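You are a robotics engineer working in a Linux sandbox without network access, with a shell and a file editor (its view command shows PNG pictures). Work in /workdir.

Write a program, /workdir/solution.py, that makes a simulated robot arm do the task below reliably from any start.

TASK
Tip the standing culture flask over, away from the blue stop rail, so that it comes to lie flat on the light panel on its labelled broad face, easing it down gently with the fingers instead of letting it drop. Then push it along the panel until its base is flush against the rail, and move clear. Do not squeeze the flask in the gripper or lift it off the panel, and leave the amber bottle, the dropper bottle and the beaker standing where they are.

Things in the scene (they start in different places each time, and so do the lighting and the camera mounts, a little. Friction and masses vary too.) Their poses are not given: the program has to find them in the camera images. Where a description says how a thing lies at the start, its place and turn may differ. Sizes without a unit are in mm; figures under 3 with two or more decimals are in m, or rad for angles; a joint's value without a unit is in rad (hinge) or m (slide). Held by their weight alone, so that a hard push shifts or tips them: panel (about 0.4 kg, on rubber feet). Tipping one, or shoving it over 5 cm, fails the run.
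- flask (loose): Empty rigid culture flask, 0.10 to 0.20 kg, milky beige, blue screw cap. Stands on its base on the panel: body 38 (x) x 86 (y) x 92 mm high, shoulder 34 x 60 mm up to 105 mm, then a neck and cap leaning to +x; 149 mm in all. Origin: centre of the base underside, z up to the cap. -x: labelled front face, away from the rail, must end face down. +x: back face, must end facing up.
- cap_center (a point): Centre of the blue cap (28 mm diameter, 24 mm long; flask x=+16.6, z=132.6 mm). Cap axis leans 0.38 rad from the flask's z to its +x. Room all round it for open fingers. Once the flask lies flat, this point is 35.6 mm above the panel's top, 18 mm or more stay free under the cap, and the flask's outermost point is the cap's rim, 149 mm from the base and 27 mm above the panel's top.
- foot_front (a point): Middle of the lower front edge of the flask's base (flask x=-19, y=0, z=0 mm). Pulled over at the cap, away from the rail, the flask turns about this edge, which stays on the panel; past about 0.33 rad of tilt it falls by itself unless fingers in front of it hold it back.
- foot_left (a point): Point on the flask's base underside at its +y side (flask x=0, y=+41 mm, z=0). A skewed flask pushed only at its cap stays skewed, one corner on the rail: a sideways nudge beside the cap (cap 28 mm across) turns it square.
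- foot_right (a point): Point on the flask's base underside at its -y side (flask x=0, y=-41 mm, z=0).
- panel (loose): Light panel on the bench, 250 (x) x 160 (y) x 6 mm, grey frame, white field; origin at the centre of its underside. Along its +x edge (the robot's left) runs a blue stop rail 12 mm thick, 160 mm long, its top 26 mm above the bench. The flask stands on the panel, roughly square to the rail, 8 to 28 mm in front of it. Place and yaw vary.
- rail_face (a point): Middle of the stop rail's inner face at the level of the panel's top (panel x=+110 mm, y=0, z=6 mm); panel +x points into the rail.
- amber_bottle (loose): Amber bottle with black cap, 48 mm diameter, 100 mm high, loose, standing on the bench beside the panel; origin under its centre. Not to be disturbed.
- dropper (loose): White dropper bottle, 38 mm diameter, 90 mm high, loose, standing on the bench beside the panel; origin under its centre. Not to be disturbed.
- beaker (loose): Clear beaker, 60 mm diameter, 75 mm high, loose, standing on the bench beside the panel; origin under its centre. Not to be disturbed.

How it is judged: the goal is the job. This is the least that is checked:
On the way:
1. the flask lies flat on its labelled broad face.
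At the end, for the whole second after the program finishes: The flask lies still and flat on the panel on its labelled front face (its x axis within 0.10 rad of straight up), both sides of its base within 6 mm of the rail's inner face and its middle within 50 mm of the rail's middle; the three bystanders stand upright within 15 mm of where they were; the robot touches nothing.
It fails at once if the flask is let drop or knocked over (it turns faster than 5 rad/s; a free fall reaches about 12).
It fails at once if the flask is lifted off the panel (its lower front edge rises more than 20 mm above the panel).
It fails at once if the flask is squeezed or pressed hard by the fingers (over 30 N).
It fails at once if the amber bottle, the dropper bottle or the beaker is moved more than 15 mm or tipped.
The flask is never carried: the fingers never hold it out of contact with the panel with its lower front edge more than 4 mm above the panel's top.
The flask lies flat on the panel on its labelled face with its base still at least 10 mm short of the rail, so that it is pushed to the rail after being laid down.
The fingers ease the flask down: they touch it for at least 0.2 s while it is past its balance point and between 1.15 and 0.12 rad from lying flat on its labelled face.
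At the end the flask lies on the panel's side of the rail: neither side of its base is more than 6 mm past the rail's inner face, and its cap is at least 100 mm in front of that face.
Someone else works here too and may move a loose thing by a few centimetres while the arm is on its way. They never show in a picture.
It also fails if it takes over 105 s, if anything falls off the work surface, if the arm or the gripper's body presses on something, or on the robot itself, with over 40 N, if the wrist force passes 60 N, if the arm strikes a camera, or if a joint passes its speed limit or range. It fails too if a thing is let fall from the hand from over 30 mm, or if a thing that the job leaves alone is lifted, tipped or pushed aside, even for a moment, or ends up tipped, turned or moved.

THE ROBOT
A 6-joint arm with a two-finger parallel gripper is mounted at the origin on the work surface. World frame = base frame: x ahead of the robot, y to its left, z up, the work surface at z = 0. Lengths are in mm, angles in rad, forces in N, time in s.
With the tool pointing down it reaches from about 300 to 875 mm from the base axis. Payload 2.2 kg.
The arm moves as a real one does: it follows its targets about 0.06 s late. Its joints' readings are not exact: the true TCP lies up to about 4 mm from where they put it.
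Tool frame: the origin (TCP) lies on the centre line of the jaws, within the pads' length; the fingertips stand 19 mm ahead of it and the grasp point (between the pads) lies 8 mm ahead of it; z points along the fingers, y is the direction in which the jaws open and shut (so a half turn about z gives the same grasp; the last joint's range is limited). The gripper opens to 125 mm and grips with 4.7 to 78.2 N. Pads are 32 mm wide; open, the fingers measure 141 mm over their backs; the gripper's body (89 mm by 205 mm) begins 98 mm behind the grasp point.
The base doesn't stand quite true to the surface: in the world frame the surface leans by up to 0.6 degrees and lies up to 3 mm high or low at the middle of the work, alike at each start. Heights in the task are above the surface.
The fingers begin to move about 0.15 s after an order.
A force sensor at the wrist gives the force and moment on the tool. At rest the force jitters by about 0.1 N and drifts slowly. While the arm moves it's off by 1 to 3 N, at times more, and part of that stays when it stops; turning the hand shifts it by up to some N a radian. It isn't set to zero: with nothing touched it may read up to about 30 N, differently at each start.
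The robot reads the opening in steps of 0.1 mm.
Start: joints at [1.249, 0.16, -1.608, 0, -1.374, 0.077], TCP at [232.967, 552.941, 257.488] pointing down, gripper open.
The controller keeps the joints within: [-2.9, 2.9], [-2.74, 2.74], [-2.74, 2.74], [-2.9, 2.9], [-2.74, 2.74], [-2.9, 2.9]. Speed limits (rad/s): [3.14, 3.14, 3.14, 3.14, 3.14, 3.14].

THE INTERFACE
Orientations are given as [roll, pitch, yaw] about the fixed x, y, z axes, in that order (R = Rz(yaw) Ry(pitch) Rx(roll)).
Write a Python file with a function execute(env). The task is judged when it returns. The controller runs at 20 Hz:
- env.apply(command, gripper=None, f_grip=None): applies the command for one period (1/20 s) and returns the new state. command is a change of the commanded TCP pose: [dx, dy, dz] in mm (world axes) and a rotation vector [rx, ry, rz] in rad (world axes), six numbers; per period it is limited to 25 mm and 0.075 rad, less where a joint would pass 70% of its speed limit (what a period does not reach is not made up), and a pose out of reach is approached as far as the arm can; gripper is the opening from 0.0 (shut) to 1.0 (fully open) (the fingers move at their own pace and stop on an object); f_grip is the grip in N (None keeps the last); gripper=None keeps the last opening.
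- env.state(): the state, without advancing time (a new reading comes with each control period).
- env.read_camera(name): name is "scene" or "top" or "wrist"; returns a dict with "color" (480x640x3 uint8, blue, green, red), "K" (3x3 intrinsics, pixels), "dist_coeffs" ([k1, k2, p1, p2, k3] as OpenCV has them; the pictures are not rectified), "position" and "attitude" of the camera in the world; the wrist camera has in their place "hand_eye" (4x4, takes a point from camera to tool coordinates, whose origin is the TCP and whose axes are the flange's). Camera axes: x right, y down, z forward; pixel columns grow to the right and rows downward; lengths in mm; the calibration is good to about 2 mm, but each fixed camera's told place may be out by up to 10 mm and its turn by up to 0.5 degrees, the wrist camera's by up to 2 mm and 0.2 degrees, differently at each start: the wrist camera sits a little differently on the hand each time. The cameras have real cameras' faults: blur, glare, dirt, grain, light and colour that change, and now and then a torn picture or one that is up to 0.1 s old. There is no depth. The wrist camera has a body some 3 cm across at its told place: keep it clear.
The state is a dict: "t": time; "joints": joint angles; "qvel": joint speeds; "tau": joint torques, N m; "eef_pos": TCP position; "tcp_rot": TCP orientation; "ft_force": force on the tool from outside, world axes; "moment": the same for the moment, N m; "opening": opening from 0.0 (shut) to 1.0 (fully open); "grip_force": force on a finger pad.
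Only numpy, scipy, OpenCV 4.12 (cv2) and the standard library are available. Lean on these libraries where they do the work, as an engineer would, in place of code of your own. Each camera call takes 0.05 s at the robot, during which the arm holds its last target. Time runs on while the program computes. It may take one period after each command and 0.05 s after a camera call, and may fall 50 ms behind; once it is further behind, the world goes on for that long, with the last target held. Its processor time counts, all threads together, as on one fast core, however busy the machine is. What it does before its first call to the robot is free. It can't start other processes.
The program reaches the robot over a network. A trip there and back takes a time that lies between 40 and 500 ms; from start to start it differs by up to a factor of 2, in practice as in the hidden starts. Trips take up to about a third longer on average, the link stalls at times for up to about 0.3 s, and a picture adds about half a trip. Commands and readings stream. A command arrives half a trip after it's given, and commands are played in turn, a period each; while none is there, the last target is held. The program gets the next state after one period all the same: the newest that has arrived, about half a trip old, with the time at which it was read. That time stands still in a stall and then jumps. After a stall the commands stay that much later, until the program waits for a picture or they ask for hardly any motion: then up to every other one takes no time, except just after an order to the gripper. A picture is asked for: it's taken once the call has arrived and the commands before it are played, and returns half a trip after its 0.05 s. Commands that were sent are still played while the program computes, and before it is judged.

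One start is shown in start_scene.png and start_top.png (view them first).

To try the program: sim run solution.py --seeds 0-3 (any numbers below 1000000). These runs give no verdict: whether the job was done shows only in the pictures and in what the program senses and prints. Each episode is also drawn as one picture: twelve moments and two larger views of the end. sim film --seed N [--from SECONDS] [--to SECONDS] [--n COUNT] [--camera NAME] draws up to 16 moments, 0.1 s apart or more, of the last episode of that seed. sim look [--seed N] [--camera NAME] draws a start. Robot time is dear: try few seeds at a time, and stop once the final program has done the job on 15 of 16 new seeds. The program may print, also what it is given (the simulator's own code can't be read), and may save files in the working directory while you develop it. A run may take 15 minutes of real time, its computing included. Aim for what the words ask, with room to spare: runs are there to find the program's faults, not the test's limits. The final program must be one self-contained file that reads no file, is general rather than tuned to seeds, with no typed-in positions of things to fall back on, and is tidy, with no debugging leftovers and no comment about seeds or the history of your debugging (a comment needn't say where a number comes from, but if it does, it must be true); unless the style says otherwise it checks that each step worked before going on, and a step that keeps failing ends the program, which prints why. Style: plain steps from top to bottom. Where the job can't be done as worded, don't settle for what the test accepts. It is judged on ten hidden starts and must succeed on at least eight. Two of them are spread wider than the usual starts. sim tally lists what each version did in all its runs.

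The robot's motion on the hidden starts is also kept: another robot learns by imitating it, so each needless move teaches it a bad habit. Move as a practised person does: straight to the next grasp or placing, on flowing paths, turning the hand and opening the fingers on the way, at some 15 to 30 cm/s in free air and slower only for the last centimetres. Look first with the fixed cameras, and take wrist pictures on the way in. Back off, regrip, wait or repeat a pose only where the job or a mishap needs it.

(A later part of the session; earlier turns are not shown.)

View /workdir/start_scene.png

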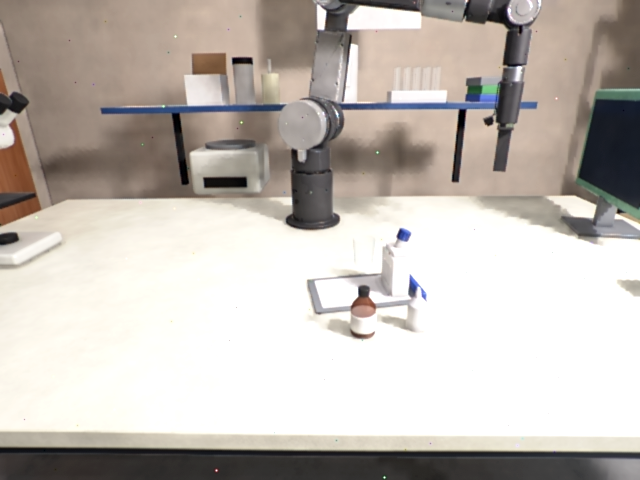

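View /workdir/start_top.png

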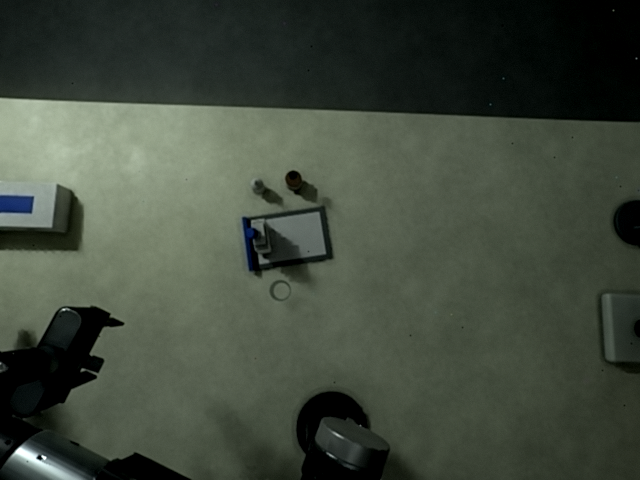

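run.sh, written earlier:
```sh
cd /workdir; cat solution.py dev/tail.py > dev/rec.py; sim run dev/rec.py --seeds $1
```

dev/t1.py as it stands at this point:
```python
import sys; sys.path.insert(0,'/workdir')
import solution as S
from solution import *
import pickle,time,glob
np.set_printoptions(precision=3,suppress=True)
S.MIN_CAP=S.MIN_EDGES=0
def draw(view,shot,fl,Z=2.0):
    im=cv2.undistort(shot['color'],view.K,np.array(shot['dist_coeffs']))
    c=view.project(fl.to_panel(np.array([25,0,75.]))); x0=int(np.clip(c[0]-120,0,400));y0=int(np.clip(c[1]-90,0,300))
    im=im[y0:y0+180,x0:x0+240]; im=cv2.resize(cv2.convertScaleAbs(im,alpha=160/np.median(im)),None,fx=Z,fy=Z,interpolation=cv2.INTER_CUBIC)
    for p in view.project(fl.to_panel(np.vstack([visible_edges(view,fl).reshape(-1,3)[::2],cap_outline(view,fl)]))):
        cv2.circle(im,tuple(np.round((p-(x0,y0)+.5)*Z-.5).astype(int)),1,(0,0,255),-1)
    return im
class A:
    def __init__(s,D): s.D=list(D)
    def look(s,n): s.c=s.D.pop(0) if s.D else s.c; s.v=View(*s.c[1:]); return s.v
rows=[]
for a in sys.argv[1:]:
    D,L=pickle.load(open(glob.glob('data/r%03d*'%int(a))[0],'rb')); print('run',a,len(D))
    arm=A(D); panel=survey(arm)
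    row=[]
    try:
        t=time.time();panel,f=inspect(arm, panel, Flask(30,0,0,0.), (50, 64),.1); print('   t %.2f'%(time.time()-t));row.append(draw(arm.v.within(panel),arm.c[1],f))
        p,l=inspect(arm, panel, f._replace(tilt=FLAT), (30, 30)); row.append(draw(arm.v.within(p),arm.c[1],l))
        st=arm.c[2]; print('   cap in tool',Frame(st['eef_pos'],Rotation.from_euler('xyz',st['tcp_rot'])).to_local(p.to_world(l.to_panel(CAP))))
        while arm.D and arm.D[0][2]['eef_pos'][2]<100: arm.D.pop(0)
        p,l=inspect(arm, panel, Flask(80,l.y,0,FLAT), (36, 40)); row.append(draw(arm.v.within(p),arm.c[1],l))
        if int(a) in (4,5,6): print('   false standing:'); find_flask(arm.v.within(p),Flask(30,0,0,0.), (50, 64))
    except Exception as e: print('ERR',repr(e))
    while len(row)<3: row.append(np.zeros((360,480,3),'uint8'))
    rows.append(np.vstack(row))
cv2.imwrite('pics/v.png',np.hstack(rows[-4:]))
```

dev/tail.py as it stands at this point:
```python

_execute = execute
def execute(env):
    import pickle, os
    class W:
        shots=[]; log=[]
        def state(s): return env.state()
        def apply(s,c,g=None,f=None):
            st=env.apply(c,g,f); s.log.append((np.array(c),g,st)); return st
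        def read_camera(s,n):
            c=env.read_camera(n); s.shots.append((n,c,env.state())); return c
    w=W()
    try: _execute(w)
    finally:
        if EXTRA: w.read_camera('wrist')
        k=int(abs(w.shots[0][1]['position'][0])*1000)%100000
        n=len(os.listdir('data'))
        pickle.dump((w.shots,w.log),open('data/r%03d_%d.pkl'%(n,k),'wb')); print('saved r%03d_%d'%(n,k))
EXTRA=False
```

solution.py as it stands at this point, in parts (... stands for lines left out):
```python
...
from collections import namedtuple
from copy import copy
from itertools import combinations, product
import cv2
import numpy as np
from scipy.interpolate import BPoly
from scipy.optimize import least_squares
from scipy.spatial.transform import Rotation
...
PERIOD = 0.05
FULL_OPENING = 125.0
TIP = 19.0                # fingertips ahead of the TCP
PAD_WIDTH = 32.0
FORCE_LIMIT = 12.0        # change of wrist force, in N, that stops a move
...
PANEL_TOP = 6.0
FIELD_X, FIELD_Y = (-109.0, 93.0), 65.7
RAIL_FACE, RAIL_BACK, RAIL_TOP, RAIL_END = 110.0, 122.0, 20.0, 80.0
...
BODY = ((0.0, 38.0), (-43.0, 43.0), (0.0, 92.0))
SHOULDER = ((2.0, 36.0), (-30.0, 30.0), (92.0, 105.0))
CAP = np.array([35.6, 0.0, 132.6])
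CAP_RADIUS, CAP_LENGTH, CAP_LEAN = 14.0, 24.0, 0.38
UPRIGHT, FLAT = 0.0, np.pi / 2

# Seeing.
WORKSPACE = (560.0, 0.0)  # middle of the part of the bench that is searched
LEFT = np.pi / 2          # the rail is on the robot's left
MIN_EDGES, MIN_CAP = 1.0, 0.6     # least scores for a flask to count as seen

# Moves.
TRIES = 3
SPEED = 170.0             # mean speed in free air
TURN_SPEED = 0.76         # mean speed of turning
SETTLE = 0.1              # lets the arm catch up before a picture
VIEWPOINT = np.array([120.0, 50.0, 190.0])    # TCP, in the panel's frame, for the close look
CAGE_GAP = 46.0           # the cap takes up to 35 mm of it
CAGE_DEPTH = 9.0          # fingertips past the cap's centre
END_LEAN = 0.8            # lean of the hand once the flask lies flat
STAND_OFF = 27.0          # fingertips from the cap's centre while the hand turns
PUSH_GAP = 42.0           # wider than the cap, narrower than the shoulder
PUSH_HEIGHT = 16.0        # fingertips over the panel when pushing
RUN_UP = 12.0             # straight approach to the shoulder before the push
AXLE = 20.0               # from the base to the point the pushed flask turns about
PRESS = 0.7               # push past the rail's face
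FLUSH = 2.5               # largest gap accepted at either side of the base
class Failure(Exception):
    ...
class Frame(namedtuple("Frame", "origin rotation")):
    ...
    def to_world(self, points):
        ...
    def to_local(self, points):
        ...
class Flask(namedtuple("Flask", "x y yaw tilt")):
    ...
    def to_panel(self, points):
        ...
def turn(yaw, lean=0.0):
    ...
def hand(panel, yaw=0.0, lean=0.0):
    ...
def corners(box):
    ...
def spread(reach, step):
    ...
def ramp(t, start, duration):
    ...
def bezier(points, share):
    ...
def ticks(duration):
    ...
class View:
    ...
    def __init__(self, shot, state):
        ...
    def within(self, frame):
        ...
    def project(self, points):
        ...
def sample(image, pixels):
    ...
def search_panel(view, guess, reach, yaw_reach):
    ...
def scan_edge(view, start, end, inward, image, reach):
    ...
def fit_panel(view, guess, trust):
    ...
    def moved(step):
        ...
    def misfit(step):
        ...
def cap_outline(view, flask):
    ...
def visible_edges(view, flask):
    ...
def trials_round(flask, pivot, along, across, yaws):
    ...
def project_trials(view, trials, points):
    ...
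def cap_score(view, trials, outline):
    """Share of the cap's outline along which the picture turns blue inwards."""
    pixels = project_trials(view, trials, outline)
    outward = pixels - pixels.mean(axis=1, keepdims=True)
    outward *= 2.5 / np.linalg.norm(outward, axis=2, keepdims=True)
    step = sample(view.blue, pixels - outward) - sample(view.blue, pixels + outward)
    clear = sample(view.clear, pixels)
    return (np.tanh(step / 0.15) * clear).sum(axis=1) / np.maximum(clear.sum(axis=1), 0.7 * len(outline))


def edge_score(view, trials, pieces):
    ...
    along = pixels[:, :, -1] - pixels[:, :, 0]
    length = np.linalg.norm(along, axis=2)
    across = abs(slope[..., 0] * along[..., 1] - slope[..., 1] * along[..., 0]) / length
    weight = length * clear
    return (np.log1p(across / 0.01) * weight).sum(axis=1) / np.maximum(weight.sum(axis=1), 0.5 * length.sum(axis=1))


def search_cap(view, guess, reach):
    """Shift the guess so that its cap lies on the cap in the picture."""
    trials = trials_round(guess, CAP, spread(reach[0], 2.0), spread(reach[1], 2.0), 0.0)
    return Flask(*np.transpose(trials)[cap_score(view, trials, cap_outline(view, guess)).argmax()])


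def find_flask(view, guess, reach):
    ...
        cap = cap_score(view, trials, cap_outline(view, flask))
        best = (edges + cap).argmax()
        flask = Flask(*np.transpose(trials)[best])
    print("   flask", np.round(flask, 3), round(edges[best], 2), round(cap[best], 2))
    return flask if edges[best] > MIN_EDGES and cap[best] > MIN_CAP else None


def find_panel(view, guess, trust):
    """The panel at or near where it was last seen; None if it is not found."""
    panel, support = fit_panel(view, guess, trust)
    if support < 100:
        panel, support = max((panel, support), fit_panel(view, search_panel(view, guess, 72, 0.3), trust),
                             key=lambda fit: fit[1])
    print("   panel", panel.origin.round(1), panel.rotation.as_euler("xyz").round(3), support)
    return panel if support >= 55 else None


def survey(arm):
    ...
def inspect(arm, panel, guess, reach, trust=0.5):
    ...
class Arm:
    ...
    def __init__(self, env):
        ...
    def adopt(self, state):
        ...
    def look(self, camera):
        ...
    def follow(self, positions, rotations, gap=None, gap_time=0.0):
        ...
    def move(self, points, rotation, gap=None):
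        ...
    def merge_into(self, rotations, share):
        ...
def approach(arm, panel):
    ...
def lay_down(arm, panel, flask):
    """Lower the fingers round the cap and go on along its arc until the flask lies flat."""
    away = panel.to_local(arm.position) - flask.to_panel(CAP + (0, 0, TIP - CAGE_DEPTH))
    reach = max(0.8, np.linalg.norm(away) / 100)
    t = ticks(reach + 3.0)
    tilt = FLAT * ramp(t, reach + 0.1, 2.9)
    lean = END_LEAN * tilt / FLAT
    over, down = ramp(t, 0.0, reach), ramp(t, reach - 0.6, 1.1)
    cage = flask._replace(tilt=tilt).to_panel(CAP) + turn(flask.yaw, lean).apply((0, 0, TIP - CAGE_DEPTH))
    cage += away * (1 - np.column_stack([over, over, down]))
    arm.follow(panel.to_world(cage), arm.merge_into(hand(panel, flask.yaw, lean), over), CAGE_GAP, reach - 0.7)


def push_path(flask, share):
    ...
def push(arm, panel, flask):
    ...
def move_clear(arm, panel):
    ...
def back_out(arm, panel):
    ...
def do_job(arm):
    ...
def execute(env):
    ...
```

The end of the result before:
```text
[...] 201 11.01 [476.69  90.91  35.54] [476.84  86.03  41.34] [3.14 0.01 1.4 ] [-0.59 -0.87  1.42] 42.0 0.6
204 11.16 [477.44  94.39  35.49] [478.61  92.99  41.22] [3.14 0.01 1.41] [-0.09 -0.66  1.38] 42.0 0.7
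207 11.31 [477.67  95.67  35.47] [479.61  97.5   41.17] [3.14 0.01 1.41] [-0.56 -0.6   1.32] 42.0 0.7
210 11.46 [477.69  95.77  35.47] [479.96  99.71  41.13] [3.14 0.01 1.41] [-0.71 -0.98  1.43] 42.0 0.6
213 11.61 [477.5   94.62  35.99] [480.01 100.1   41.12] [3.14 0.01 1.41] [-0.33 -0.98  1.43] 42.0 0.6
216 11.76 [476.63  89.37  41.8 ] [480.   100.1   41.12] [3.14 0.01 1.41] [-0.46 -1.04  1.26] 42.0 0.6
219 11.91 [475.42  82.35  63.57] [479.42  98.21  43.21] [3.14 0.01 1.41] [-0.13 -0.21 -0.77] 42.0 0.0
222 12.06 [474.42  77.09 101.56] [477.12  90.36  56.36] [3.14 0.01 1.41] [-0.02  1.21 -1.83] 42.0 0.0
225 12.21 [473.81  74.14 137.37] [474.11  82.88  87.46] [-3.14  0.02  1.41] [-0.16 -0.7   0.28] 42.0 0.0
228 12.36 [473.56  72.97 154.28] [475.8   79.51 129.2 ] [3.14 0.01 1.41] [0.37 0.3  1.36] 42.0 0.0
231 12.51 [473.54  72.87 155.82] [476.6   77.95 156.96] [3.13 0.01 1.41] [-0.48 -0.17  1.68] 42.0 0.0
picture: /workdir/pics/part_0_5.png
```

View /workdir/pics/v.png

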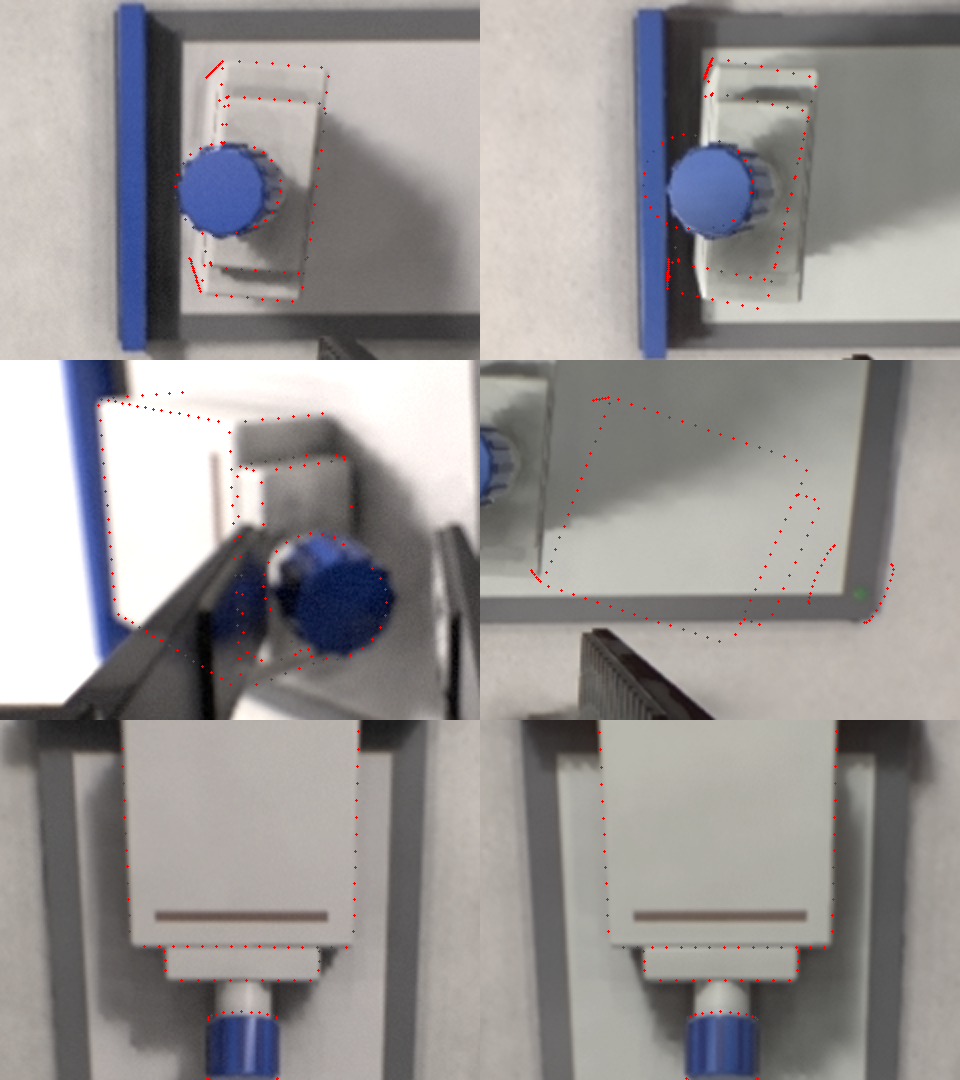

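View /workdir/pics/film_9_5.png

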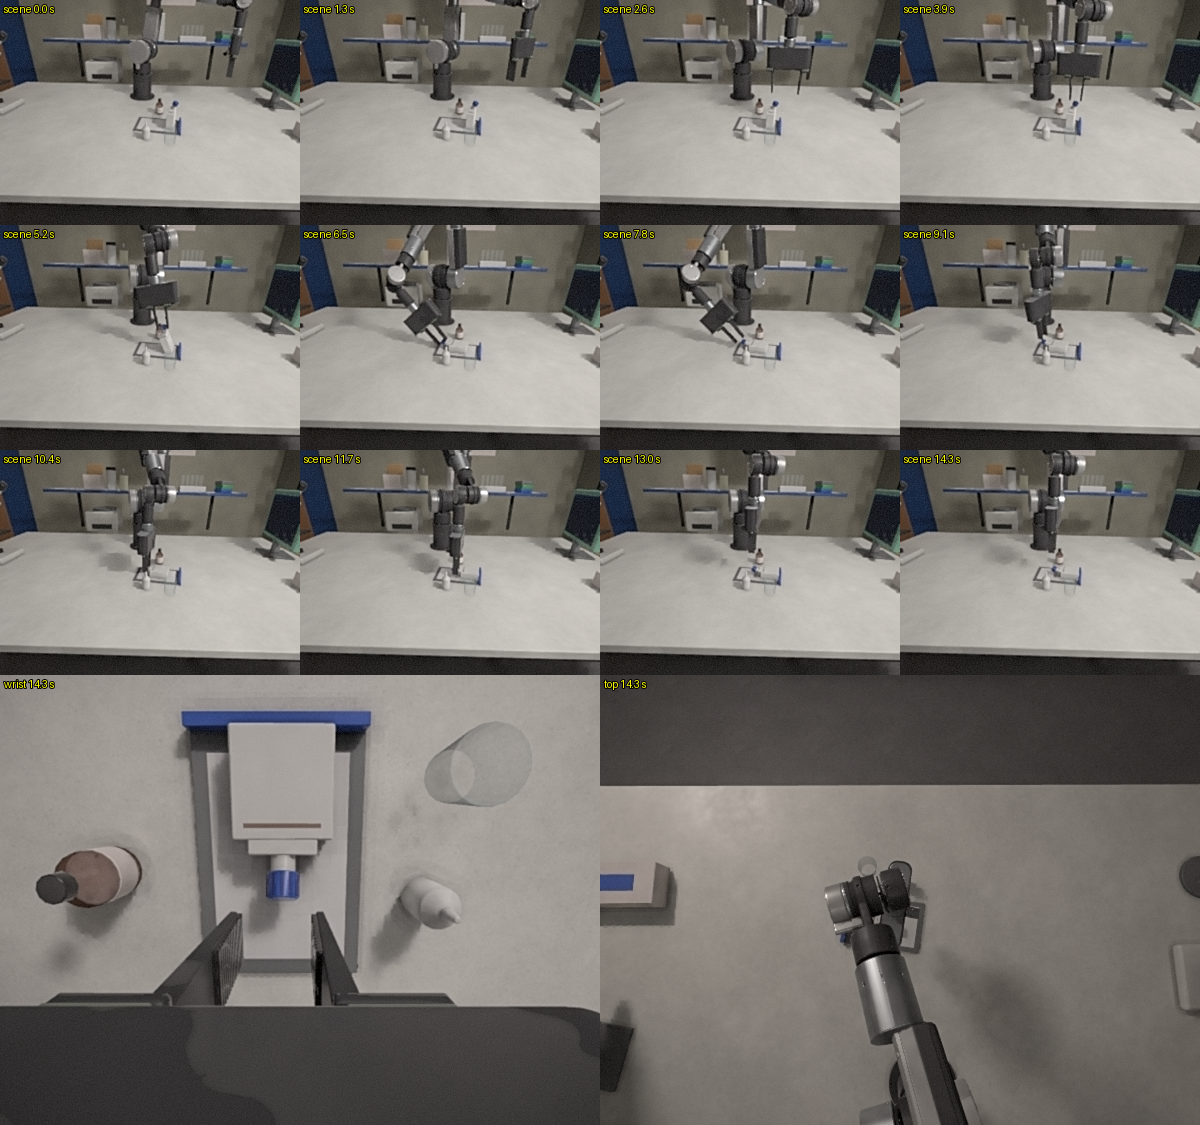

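```bash
cd /workdir; cat > dev/fing.py <<'E'
import sys; sys.path.insert(0,'/workdir')
from solution import *
import pickle,glob
np.set_printoptions(precision=2,suppress=True,linewidth=170)
ims=[]
for f in sorted(glob.glob('data/r*')):
    D,L=pickle.load(open(f,'rb'))
    for n,c,s in (D[1],D[-1]):
        v=View(c,s); v=v.within(Frame(s['eef_pos'],Rotation.from_euler('xyz',s['tcp_rot']))); v.clear[:]=1
        j=s['opening']*62.5; out=[]
        for sg in (-1,1):
            for a,b,inw in (((-16,sg*j,19),(16,sg*j,19),(0,sg,0)),((16,sg*(j+8),-50),(16,sg*(j+8),15),(0,-sg,0))):
                r=scan_edge(v,a,b,inw,-v.light,4)
                out.append(np.median(r[:,5]-(v.project(r[:,:3])*r[:,3:5]).sum(1)) if len(r) else np.nan)
        print(f[5:],round(j),np.array(out))
    n,c,s=D[1];v=View(c,s).within(Frame(s['eef_pos'],Rotation.from_euler('xyz',s['tcp_rot'])))
    im=cv2.undistort(c['color'],v.K,np.array(c['dist_coeffs']));row=[]
    for x0,sg in ((120,-1),(385,1)):
        z=cv2.resize(cv2.convertScaleAbs(im[250:330,x0:x0+70],alpha=2),None,fx=5,fy=5,interpolation=cv2.INTER_CUBIC)
        for p in v.project(corners(((-16,16),(sg*62.5,sg*70.5),(19,0,-20)))): cv2.circle(z,tuple(((p-(x0,250)+.5)*5).astype(int)),2,(0,0,255),-1)
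        row.append(z)
    ims.append(np.vstack(row))
cv2.imwrite('pics/v.png',np.hstack([ims[i] for i in (0,2,3,4,6)]))
E
python3 dev/fing.py
```

View /workdir/pics/v.png

```text
r001_14805.pkl 63 [2.53 1.1  0.05 1.47]
r001_14805.pkl 0 [ 5.9  -1.04 -5.98 -0.92]
r002_29662.pkl 63 [-1.03  3.76  2.89  0.31]
r002_29662.pkl 0 [ 3.37  3.03  0.71 -4.64]
r003_29662.pkl 63 [-1.05  3.79  2.98  0.29]
r003_29662.pkl 0 [ 3.18  2.88  0.68 -4.8 ]
r004_16668.pkl 63 [-1.    0.64  1.72 -2.61]
r004_16668.pkl 63 [-1.02  0.66  1.92 -2.58]
r005_42225.pkl 63 [ 0.69  1.14  2.77 -1.94]
r005_42225.pkl 23 [ 0.41  1.97  3.64 -1.81]
r006_26911.pkl 63 [-1.46 -1.52  3.02 -4.52]
r006_26911.pkl 23 [-1.16  0.38  6.9  -5.68]
r007_26911.pkl 63 [-1.42 -1.5   3.09 -5.29]
r007_26911.pkl 21 [-2.06 -0.96  2.94 -5.64]
r008_16668.pkl 63 [-1.04  0.64  1.72 -2.61]
r008_16668.pkl 21 [-1.29  0.41  3.97 -3.94]
```

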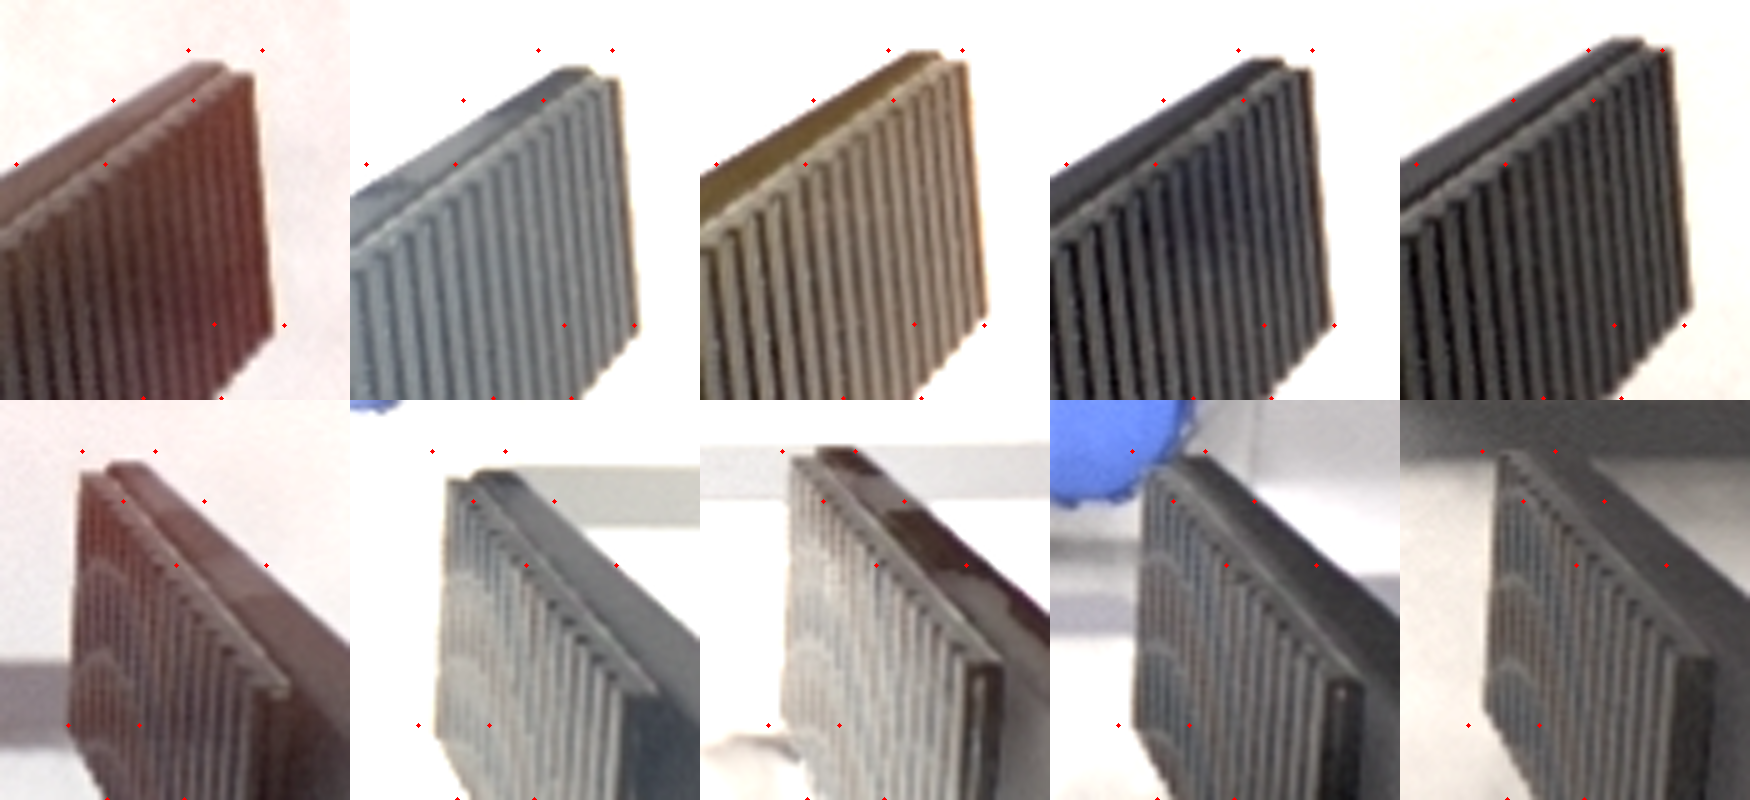

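```bash
cd /workdir; python3 - <<'E'
s=open('solution.py').read()
a=s.index('def search_cap'); b=s.index('def find_panel')
s=s[:a]+'''def cap_candidates(view, guess, reach):
    """The few shifts of the guess that best put its cap on something blue."""
    trials = trials_round(guess, CAP, spread(reach[0], 2.0), spread(reach[1], 2.0), 0.0)
    score = cap_score(view, trials, cap_outline(view, guess))
    least, found = 0.6 * score.max(), []
    while len(found) < 3 and score.max() > least:
        found.append(Flask(*np.transpose(trials)[score.argmax()]))
        score[np.hypot(trials.x - found[-1].x, trials.y - found[-1].y) < 3.5] = -np.inf
    return found


def fit_flask(view, flask):
    """Refine a pose whose cap is in place. Returns it with its edge and cap scores."""
    for pivot, shifts, yaws in ((CAP, spread(2.0, 1.0), spread(0.3, 0.015)),
                                (np.mean(BODY, axis=1), spread(1.2, 0.4), spread(0.02, 0.004))):
        trials = trials_round(flask, pivot, shifts, shifts, yaws)
        edges = edge_score(view, trials, visible_edges(view, flask))
        cap = cap_score(view, trials, cap_outline(view, flask))
        best = (edges + cap).argmax()
        flask = Flask(*np.transpose(trials)[best])
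    print("   flask", np.round(flask, 3).tolist(), round(edges[best], 2), round(cap[best], 2))
    return flask, edges[best], cap[best]


def find_flask(view, guess, reach):
    """The flask within reach of a guess, at the guess's tilt; None if it is not seen so."""
    fits = [fit_flask(view, candidate) for candidate in cap_candidates(view, guess, reach)]
    fits = [(edges + cap, flask) for flask, edges, cap in fits if edges > MIN_EDGES and cap > MIN_CAP]
    return max(fits)[1] if fits else None


'''+s[b:]
s=s.replace('''    outward = pixels - pixels.mean(axis=1, keepdims=True)
    outward *= 2.5 / np.linalg.norm(outward, axis=2, keepdims=True)
    step = sample(view.blue, pixels - outward) - sample(view.blue, pixels + outward)
''','''    radius = pixels - pixels.mean(axis=1, keepdims=True)
    outward = 2.5 * radius / np.linalg.norm(radius, axis=2, keepdims=True)
    inside = (sample(view.blue, pixels - outward) + sample(view.blue, pixels - 0.4 * radius)) / 2
    step = inside - sample(view.blue, pixels + outward)
''')
s=s.replace("np.tanh(step / 0.15)","np.tanh(step / 0.25)")
s=s.replace("VIEWPOINT = np.array([120.0, 50.0, 190.0])","VIEWPOINT = np.array([132.0, 52.0, 190.0])")
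s=s.replace("tilt = FLAT * ramp(t, reach + 0.1, 2.9)","tilt = END_TILT * ramp(t, reach + 0.1, 2.9)").replace("END_LEAN * tilt / FLAT","END_LEAN * tilt / END_TILT")
s=s.replace("CAGE_DEPTH = 9.0          #","CAGE_DEPTH = 10.0         #")
s=s.replace("END_LEAN = 0.8 ","END_TILT = FLAT - 0.02    # the flask leads the hand by the play between the fingers\nEND_LEAN = 0.8 ")
open('solution.py','w').write(s)
E
sed -i 's/^S.MIN_CAP=S.MIN_EDGES=0//' dev/t1.py; python3 dev/t1.py 1 2 3 4 5 6 7 8 | grep -v panel
```

```text
run 1 5
   flask [50.808, -3.312, -0.01, 0.0] 1.62 0.8
   flask [54.96, -0.047, -0.085, 0.0] 1.4 0.66
   flask [50.402, -3.046, 0.005, 0.0] 1.6 0.81
   t 0.25
   flask [52.769, -3.485, -0.029, 1.571] 1.96 0.93
   flask [49.963, -4.069, -0.033, 1.571] 1.96 0.94
   flask [46.0, -3.864, -0.022, 1.571] 1.65 0.93
   cap in tool [-2.017 -4.402  6.556]
   flask [107.448, -4.801, -0.053, 1.571] 1.8 0.94
   flask [107.391, -4.269, -0.048, 1.571] 1.8 0.94
   flask [107.304, -4.565, -0.05, 1.571] 1.8 0.94
run 2 5
   flask [58.891, 11.314, -0.08, 0.0] 1.84 0.54
   flask [59.151, 11.275, -0.094, 0.0] 1.86 0.54
   flask [53.069, 6.789, 0.064, 0.0] 1.19 0.43
   flask [78.496, 10.922, -0.169, 0.0] 0.3 0.5
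   flask [78.496, 10.922, -0.169, 0.0] 0.3 0.5
   flask [78.66, 10.895, -0.17, 0.0] 0.3 0.5
   t 0.52
run 3 5
   flask [55.519, 10.495, -0.087, 0.0] 1.65 0.89
   flask [57.448, 9.829, -0.057, 0.0] 1.78 0.8
   flask [56.804, 9.58, -0.02, 0.0] 1.67 0.83
   t 0.26
   flask [57.676, 11.294, -0.084, 1.571] 1.97 0.69
   flask [54.625, 12.062, -0.065, 1.571] 1.64 0.74
   flask [57.676, 11.294, -0.084, 1.571] 1.97 0.69
   cap in tool [-0.475 -5.872 16.078]
   flask [107.161, 19.845, 0.06, 1.571] 2.12 0.82
   flask [107.161, 19.645, 0.06, 1.571] 2.12 0.82
   flask [107.361, 19.845, 0.06, 1.571] 2.11 0.81
run 4 8
   flask [56.036, -4.399, -0.045, 0.0] 1.59 0.93
   flask [55.252, -4.093, -0.048, 0.0] 1.52 0.93
   flask [57.608, -5.488, 0.01, 0.0] 1.58 0.9
   t 0.22
   flask [57.552, -3.217, -0.052, 1.571] 2.1 0.85
   flask [54.797, -4.533, -0.061, 1.571] 1.91 0.85
   flask [51.311, -2.011, -0.03, 1.571] 1.68 0.85
   cap in tool [-3.241 -5.386 12.647]
   flask [55.35, -4.352, -0.064, 1.571] 1.66 0.92
   flask [55.415, -4.501, -0.065, 1.571] 1.68 0.92
   flask [55.337, -4.618, -0.07, 1.571] 1.65 0.92
   false standing:
   flask [70.324, 15.9, 0.301, 0.0] 0.95 0.24
   flask [74.0, 26.8, 0.0, 0.0] 0.82 0.3
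   flask [73.306, -39.918, -0.32, 0.0] 0.74 0.33
run 5 10
   flask [50.036, -1.399, -0.045, 0.0] 1.49 0.9
   flask [49.4, -1.924, -0.004, 0.0] 1.45 0.9
   flask [50.036, -1.399, -0.045, 0.0] 1.49 0.9
   t 0.28
   flask [45.244, 1.185, -0.041, 1.571] 1.67 0.9
   flask [36.752, 3.394, -0.019, 1.571] 1.44 0.86
   flask [49.227, 1.018, -0.049, 1.571] 2.13 0.82
   cap in tool [ 3.018 -2.926 13.668]
   flask [47.648, -0.715, -0.053, 1.571] 1.44 0.92
   flask [47.304, -0.479, -0.05, 1.571] 1.45 0.93
   flask [46.357, -3.164, -0.085, 1.571] 1.28 0.94
   false standing:
   flask [73.0, 25.524, 0.004, 0.0] 0.79 0.36
   flask [73.0, 28.8, 0.0, 0.0] 0.78 0.36
   flask [71.706, -37.118, -0.32, 0.0] 0.73 0.38
run 6 13
   flask [49.374, -3.496, -0.093, 0.0] 1.38 0.94
   flask [49.957, -2.981, -0.134, 0.0] 1.42 0.9
   flask [48.431, -3.752, -0.05, 0.0] 1.3 0.95
   t 0.23
   flask [45.749, -4.184, -0.105, 1.571] 1.8 0.95
   flask [35.538, -2.419, -0.086, 1.571] 1.39 0.86
   flask [48.81, -4.214, -0.108, 1.571] 2.09 0.91
   cap in tool [ 5.767 -1.205 13.644]
   flask [45.67, -3.512, -0.105, 1.571] 1.71 0.96
   flask [45.689, -3.723, -0.112, 1.571] 1.7 0.95
   flask [45.749, -2.667, -0.095, 1.571] 1.67 0.96
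   false standing:
   flask [72.001, 20.648, 0.008, 0.0] 1.01 0.31
   flask [71.603, 24.342, 0.011, 0.0] 0.83 0.38
   flask [72.106, -39.918, -0.32, 0.0] 0.57 0.4
run 7 4
   flask [46.506, -3.257, -0.079, 0.0] 1.35 0.95
   flask [48.404, -4.62, -0.02, 0.0] 1.34 0.93
   flask [48.208, -5.088, 0.01, 0.0] 1.32 0.93
   t 0.18
   flask [45.551, -4.255, -0.09, 1.571] 1.81 0.91
   flask [49.134, -4.238, -0.094, 1.571] 2.05 0.9
   flask [41.848, -2.273, -0.064, 1.571] 1.48 0.93
   cap in tool [-1.982 -6.106 15.312]
   flask [109.4, -5.022, -0.004, 1.571] 2.55 0.94
   flask [109.39, -4.985, -0.001, 1.571] 2.55 0.94
   flask [109.359, -5.296, -0.01, 1.571] 2.53 0.94
run 8 5
   flask [55.643, -4.247, -0.053, 0.0] 1.79 0.67
   flask [55.643, -4.247, -0.053, 0.0] 1.79 0.67
   flask [60.804, -3.193, -0.109, 0.0] 1.41 0.49
   t 0.18
   flask [27.427, -30.531, 0.004, 1.571] 0.91 0.16
   flask [17.454, -38.66, -0.331, 1.571] 0.6 0.09
   flask [27.225, -18.683, -0.008, 1.571] 0.81 0.16
   flask [57.633, -3.83, -0.057, 1.571] 2.11 0.84
   flask [52.979, -1.824, -0.035, 1.571] 1.69 0.84
   flask [57.557, -3.681, -0.056, 1.571] 2.1 0.84
   cap in tool [-2.001 -6.074 12.802]
   flask [109.4, -2.83, 0.0, 1.571] 2.54 0.94
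   flask [109.39, -2.793, 0.003, 1.571] 2.54 0.94
   flask [109.559, -3.288, -0.01, 1.571] 2.51 0.94
```

```bash
cd /workdir; cat > dev/t2.py <<'E'
import sys; sys.path.insert(0,'/workdir')
import solution as S
from solution import *
import pickle,glob
S.print=lambda *a:None
class A:
    def __init__(s,D): s.D=list(D)
    def look(s,n): s.c=s.D.pop(0) if s.D else s.c; s.v=View(*s.c[1:]); return s.v
truth={1:-.03,3:-.08,4:-.058,5:-.05,6:-.103,7:-.103,8:-.058}
V=[]
for a in truth:
    D,L=pickle.load(open(glob.glob('data/r%03d*'%int(a))[0],'rb'))
    arm=A(D); panel=survey(arm); p,f=inspect(arm, panel, Flask(30,0,0,0.), (50, 64),.1); V.append((arm.v.within(p),f,arm.c[1]))
B0,S0=S.BODY,S.SHOULDER
for dz in (0,3,6):
  for sh in (0,.5,1):
    S.BODY=((sh,38-sh),(-43+sh,43-sh),(0,92-dz)); S.SHOULDER=((2+sh,36-sh),(-30+sh,30-sh),(92-dz,105-dz))
    out=[]
    for (v,f,_),tr in zip(V,truth.values()):
        r=max([fit_flask(v,c) for c in cap_candidates(v,f,(6,6))],key=lambda r:r[1]+r[2]); out.append((r[0].yaw-tr,r[1]))
    out=np.array(out);print(dz,sh,out[:,0].round(3),out[:,1].mean().round(3))
S.BODY,S.SHOULDER=B0,S0
im=[]
for v,f,c in [V[i] for i in (1,4,5,6)]:
    I=cv2.undistort(c['color'],v.K,np.array(c['dist_coeffs']));q=v.project(f.to_panel(np.array([22,0,92.])));x0,y0=int(q[0]-46),int(q[1]-75)
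    z=I[y0:y0+150,x0:x0+92].astype(float);z=cv2.resize(np.clip((z-np.median(z))*2.5+140,0,255).astype('uint8'),None,fx=5,fy=5,interpolation=cv2.INTER_CUBIC)
    for p in v.project(f.to_panel(visible_edges(v,f).reshape(-1,3)[::2])): cv2.circle(z,tuple(((p-(x0,y0)+.5)*5).astype(int)),1,(0,0,255),-1)
    im.append(z)
cv2.imwrite('pics/v.png',np.hstack(im))
E
python3 dev/t2.py
```

View /workdir/pics/v.png

```text
0 0 [ 0.039  0.027  0.013  0.005 -0.011  0.024  0.005] 1.579
0 0.5 [ 0.039  0.03  -0.022  0.01   0.033  0.035  0.027] 1.646
0 1 [ 0.042 -0.015 -0.042  0.013  0.029  0.017  0.009] 1.642
3 0 [ 0.027  0.033  0.01  -0.04  -0.021  0.084  0.009] 1.623
3 0.5 [ 0.034  0.039 -0.017  0.001  0.019  0.021  0.009] 1.64
3 1 [ 0.042 -0.014 -0.036  0.013  0.032  0.017  0.016] 1.599
6 0 [ 0.025  0.026 -0.025 -0.029 -0.011  0.005  0.025] 1.633
6 0.5 [ 0.036  0.033  0.002 -0.014  0.03   0.013  0.01 ] 1.622
6 1 [ 0.039 -0.026 -0.032 -0.028 -0.012  0.017  0.02 ] 1.582
```

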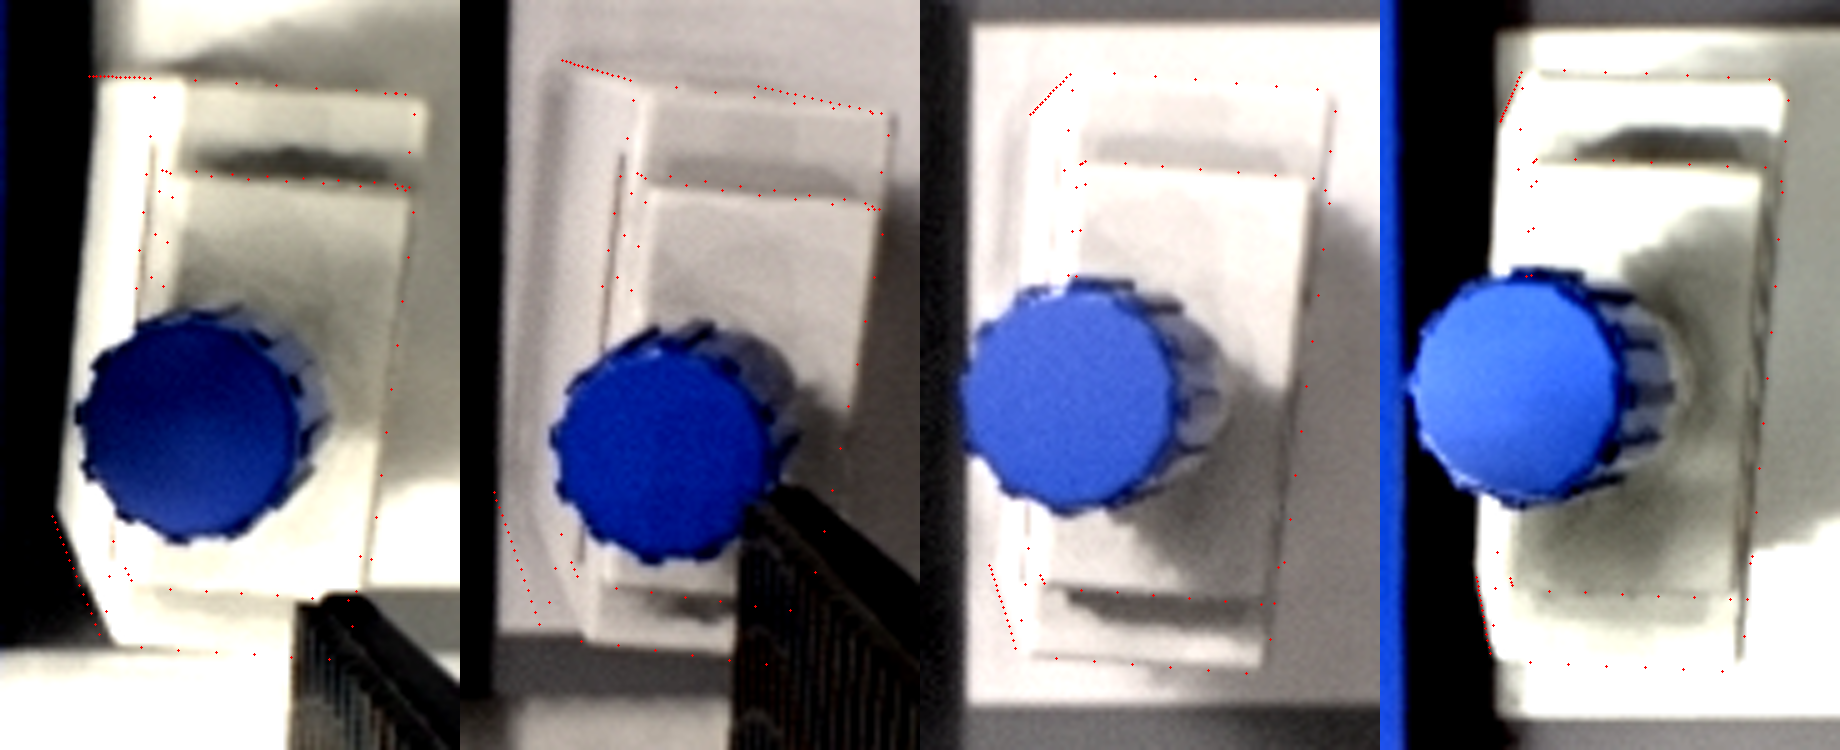

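```bash
cd /workdir; cat > dev/t3.py <<'E'
import sys; sys.path.insert(0,'/workdir')
import solution as S
from solution import *
import pickle,glob,time
S.print=lambda *a:None
class A:
    def __init__(s,D): s.D=list(D)
    def look(s,n): s.c=s.D.pop(0) if s.D else s.c; s.v=View(*s.c[1:]); return s.v
truth={1:-.03,2:-.075,3:-.08,4:-.058,5:-.05,6:-.103,7:-.103,8:-.058}
S.MIN_CAP=.45
V=[]
for a in truth:
    D,L=pickle.load(open(glob.glob('data/r%03d*'%int(a))[0],'rb'))
    arm=A(D); panel=survey(arm); p,f=inspect(arm, panel, Flask(30,0,0,0.), (50, 64),.1); V.append((arm.v.within(p),f._replace()))
def grain(view,flask,g0,mx,my,back):
    yaws=spread(.3,.01)-flask.yaw
    trials=trials_round(flask,CAP,0.,0.,yaws)
    x,y=np.meshgrid(np.arange(-mx,38+back,.7),np.arange(-43-my,43+my,.7))
    px=project_trials(view,trials,np.column_stack([x.ravel(),y.ravel(),np.full(x.size,98.)]))
    clear=view.clear.copy()
    o=view.project(flask.to_panel(cap_outline(view,flask)));o=o.mean(0)+1.2*(o-o.mean(0))
    cv2.fillConvexPoly(clear,o.astype(np.int32),0)
    L=sample(view.light,px).reshape(-1,*x.shape);C=sample(clear,px).reshape(L.shape)
    gy,gx=np.tanh(np.array(np.gradient(L,axis=(1,2)))/g0)*C
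    sc=(gx.sum(1)**2).sum(1)+(gy.sum(2)**2).sum(1)
    return trials.yaw[sc.argmax()],sc.max()/np.median(sc)
for g0 in (.01,.03):
  for mx,my,back in ((4,3,0),(4,3,4),(4,-3,2),(2,0,-2)):
    t=time.time();o=np.array([grain(v,f,g0,mx,my,back) for v,f in V])
    print(g0,mx,my,back,(o[:,0]-list(truth.values())).round(3),o[:,1].round(1),round((time.time()-t)/8,3))
E
python3 dev/t3.py
```

```text
0.01 4 3 0 [ 0.02   0.005  0.01   0.018 -0.01   0.033  0.023  0.008] [1.8 2.  1.8 2.1 1.5 1.7 2.4 1.9] 0.066
0.01 4 3 4 [ 0.02   0.005  0.02   0.018 -0.02   0.033  0.023  0.008] [1.8 2.  1.8 2.2 1.5 1.8 2.3 1.9] 0.074
0.01 4 -3 2 [0.02  0.005 0.    0.008 0.    0.033 0.023 0.008] [2.  2.  1.7 2.1 1.3 1.7 2.3 1.9] 0.05
0.01 2 0 -2 [0.04  0.015 0.01  0.008 0.01  0.043 0.023 0.008] [1.9 1.9 1.9 2.2 1.5 1.8 2.4 2. ] 0.043
0.03 4 3 0 [ 0.03   0.005  0.01   0.008 -0.02   0.033  0.023  0.008] [2.  2.1 2.  2.2 1.6 1.7 2.5 1.9] 0.048
0.03 4 3 4 [ 0.02   0.005  0.01   0.008 -0.02   0.033  0.023  0.008] [2.1 2.  1.8 2.2 1.6 1.6 2.5 2.1] 0.041
0.03 4 -3 2 [ 0.03   0.005  0.01   0.008 -0.05   0.033  0.023  0.008] [2.2 2.  1.7 2.2 1.5 1.6 2.5 2.2] 0.034
0.03 2 0 -2 [ 0.04   0.025  0.01   0.008 -0.01   0.043  0.023  0.008] [2.  2.  2.1 2.4 1.6 1.8 2.6 2.3] 0.034
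```

```bash
cd /workdir; python3 - <<'E'
s=open('solution.py').read()
a=s.index('def fit_flask'); b=s.index('def find_panel')
s=s[:a]+'''def align_standing(view, flask):
    """Turn the standing flask about its cap until the lines on its top run along its axes."""
    trials = trials_round(flask, CAP, 0.0, 0.0, spread(0.36, 0.012))
    x, y = np.meshgrid(np.arange(-4, 40, 0.9), spread(46, 0.9))
    top = np.column_stack([x.ravel(), y.ravel(), np.full(x.size, np.mean(SHOULDER[2]))])
    pixels = project_trials(view, trials, top)
    cap = view.project(flask.to_panel(cap_outline(view, flask)))
    cap += 0.2 * (cap - cap.mean(axis=0))
    clear = cv2.fillConvexPoly(view.clear.copy(), cap.astype(np.int32), 0)
    light, clear = (sample(image, pixels).reshape(-1, *x.shape) for image in (view.light, clear))
    across, along = np.tanh(np.array(np.gradient(light, axis=(1, 2))) / 0.02) * clear
    score = (along.sum(axis=1) ** 2).sum(axis=1) + (across.sum(axis=2) ** 2).sum(axis=1)
    return Flask(*np.transpose(trials)[score.argmax()])


def fit_flask(view, flask, yaw_reach):
    """Refine a pose whose cap is in place. Returns it with its edge and cap scores."""
    for pivot, shifts, yaws in ((CAP, spread(2.0, 1.0), spread(yaw_reach, 0.015)),
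                                (np.mean(BODY, axis=1), spread(1.0, 0.5), spread(0.012, 0.004))):
        trials = trials_round(flask, pivot, shifts, shifts, yaws)
        edges = edge_score(view, trials, visible_edges(view, flask))
        cap = cap_score(view, trials, cap_outline(view, flask))
        best = (edges + cap).argmax()
        flask = Flask(*np.transpose(trials)[best])
    return flask, edges[best], cap[best]


def find_flask(view, guess, reach):
    """The flask within reach of a guess, at the guess's tilt; None if it is not seen so."""
    candidates, yaw_reach = cap_candidates(view, guess, reach), 0.18
    if candidates and guess.tilt == UPRIGHT:
        candidates, yaw_reach = cap_candidates(view, align_standing(view, candidates[0]), (10, 10)), 0.0
    fits = [fit_flask(view, candidate, yaw_reach) for candidate in candidates]
    if fits: print("   flask", np.round(np.hstack(max(fits, key=lambda f: f[1] + f[2])), 3).tolist())
    fits = [(edges + cap, flask) for flask, edges, cap in fits if edges + cap > MIN_SCORE and cap > MIN_CAP]
    return max(fits)[1] if fits else None


'''+s[b:]
s=s.replace("np.tanh(step / 0.25)","np.tanh(step / 0.2)")
s=s.replace("MIN_EDGES, MIN_CAP = 1.0, 0.6     # least scores for a flask to count as seen","MIN_CAP = 0.5             # least cap score, and least cap and edge scores together,\nMIN_SCORE = 1.7           # for the flask to count as seen")
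open('solution.py','w').write(s)
E
python3 dev/t1.py 1 2 3 4 5 6 7 8 | grep -v panel; sed -i "s/if EXTRA: w.read_camera('wrist')/pass/" dev/tail.py; bash dev/run.sh 6-9
```

```text
run 1 5
   flask [50.501, -3.301, 0.0, 0.0, 1.627, 0.856]
   t 0.24
   flask [52.942, -3.278, -0.03, 1.571, 1.973, 0.953]
   cap in tool [-2.421 -6.423  8.724]
   flask [107.291, -4.178, -0.048, 1.571, 1.789, 0.973]
run 2 5
   flask [59.053, 10.436, -0.06, 0.0, 1.762, 0.612]
   t 0.19
   flask [57.405, 10.768, -0.079, 1.571, 2.019, 0.775]
   cap in tool [-12.604  -5.089  11.859]
   flask [105.589, 8.26, -0.112, 1.571, 2.004, 0.897]
run 3 5
   flask [57.077, 9.833, -0.06, 0.0, 1.729, 0.887]
   t 0.20
   flask [57.795, 11.05, -0.086, 1.571, 1.974, 0.772]
   cap in tool [-0.508 -5.968 16.18 ]
   flask [107.261, 19.501, 0.06, 1.571, 2.121, 0.884]
run 4 8
   flask [56.038, -4.368, -0.044, 0.0, 1.592, 0.966]
   t 0.14
   flask [58.02, -3.235, -0.052, 1.571, 2.114, 0.902]
   cap in tool [-3.244 -5.705 12.989]
   flask [55.338, -3.752, -0.057, 1.571, 1.659, 0.963]
   false standing:
   flask [74.006, 23.374, 0.012, 0.0, 0.873, 0.321]
run 5 10
   flask [49.632, -0.437, -0.088, 0.0, 1.483, 0.956]
   t 0.14
   flask [49.005, 0.649, -0.051, 1.571, 2.123, 0.885]
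   cap in tool [ 3.136 -2.787 13.523]
   flask [46.928, 0.304, -0.038, 1.571, 1.443, 0.972]
   false standing:
   flask [72.108, 22.74, 0.072, 0.0, 0.775, 0.397]
run 6 13
   flask [48.541, -4.292, -0.048, 0.0, 1.315, 0.979]
   t 0.15
   flask [48.921, -4.222, -0.108, 1.571, 2.088, 0.944]
   cap in tool [ 5.759 -1.281 13.725]
   flask [45.609, -3.548, -0.108, 1.571, 1.704, 0.982]
   false standing:
   flask [70.608, 16.74, 0.072, 0.0, 0.926, 0.322]
run 7 4
   flask [46.646, -2.786, -0.096, 0.0, 1.346, 0.978]
   t 0.09
   flask [49.163, -4.103, -0.092, 1.571, 2.049, 0.943]
   cap in tool [-1.854 -6.117 15.323]
   flask [109.5, -5.287, -0.004, 1.571, 2.528, 0.971]
run 8 5
   flask [55.545, -4.216, -0.052, 0.0, 1.773, 0.701]
   t 0.11
   flask [27.221, -30.2, 0.005, 1.571, 0.904, 0.197]
   flask [57.95, -3.834, -0.059, 1.571, 2.116, 0.89]
   cap in tool [-2.279 -6.292 13.033]
   flask [109.5, -2.834, 0.0, 1.571, 2.55, 0.973]
seed 6: ran (14.77 s, 0.3 s of it while the program computed)
  peaks (forces smoothed over 0.04 s; joint_speed as a share of its limit): {'wrist_N': 1.97, 'joint_speed': 0.27}
  printed:
       panel [560.   37.3   6. ] [-0.    -0.     1.488] 172
       panel [557.6  38.3   8.5] [-0.005  0.016  1.482] 148
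       flask [63.006, 5.126, -0.012, 0.0, 1.9, 0.77]
       panel [558.5  42.4   8.3] [0.    0.011 1.485] 117
       flask [63.406, 6.834, -0.038, 1.571, 2.025, 0.703]
       panel [559.4  39.3   6.2] [-1.00e-03  1.20e-02  1.48e+00] 145
       flask [110.0, 5.834, 0.0, 1.571, 2.307, 0.777]
    The base's sides are -0.0 and 0.0 mm from the rail.
    Done.
    saved r009_52265
seed 7: ran (14.72 s, 0.32 s of it while the program computed)
  peaks (forces smoothed over 0.04 s; joint_speed as a share of its limit): {'wrist_N': 1.92, 'joint_speed': 0.3}
  printed:
       panel [560.1 187.    6. ] [-0.     0.     1.375] 152
       panel [557.7 187.    9.3] [-0.012  0.003  1.373] 153
       flask [55.684, 11.889, 0.096, 0.0, 1.5, 0.884]
       panel [556.6 180.7  18.3] [-0.007  0.062  1.383] 107
       flask [42.147, 12.756, 0.104, 1.571, 1.798, 0.752]
       panel [557.5 185.5   7.2] [-0.007 -0.041  1.379] 136
       flask [111.489, 16.135, -0.007, 1.571, 2.443, 0.955]
    The base's sides are -1.2 and -1.8 mm from the rail.
    Done.
    saved r011_10715
seed 8: ran (14.96 s, 0.32 s of it while the program computed)
  peaks (forces smoothed over 0.04 s; joint_speed as a share of its limit): {'wrist_N': 1.91, 'joint_speed': 0.24}
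  printed:
       panel [495.3 -13.5   6. ] [-0.     0.     1.787] 172
       panel [489.5 -11.4   6. ] [1.000e-03 2.000e-02 1.788e+00] 163
       flask [61.506, -4.374, -0.012, 0.0, 1.823, 0.485]
       panel [488.7  -5.8   6.8] [0.013 0.013 1.806] 72
       flask [62.96, -5.286, -0.031, 1.571, 2.263, 0.882]
       panel [491.1  -9.9   5. ] [0.007 0.011 1.788] 140
       flask [109.5, -5.47, -0.004, 1.571, 2.203, 0.975]
    The base's sides are 0.7 and 0.3 mm from the rail.
    Done.
    saved r010_48751
seed 9: ran (19.52 s, 0.41 s of it while the program computed)
  peaks (forces smoothed over 0.04 s; joint_speed as a share of its limit): {'wrist_N': 3.22, 'joint_speed': 0.3}
  printed:
       panel [651.1 -15.8   6. ] [-0.    0.    1.77] 172
       panel [635.9 -22.7   6.7] [1.000e-03 2.700e-02 1.781e+00] 147
       flask [57.146, 15.786, 0.096, 0.0, 1.481, 0.839]
       panel [636.7 -19.4   9. ] [-0.002  0.018  1.786] 115
       flask [59.001, 13.77, 0.054, 1.571, 1.999, 0.838]
       panel [637.6 -18.4   5.1] [-0.003  0.045  1.775] 146
       flask [107.489, 14.391, 0.007, 1.571, 2.092, 0.862]
    The base's sides are 2.2 and 2.8 mm from the rail.
       panel [636.5 -16.4   5.6] [-0.002  0.034  1.774] 146
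       flask [109.49, 14.454, -0.003, 1.571, 2.234, 0.883]
    The base's sides are 0.6 and 0.4 mm from the rail.
    Done.
    saved r012_29726
seed 6 drawn, picture: /workdir/pics/film_13_6.png
seed 7 drawn, picture: /workdir/pics/film_13_7.png
seed 8 drawn, picture: /workdir/pics/film_13_8.png
seed 9 drawn, picture: /workdir/pics/film_13_9.png
4 run
```

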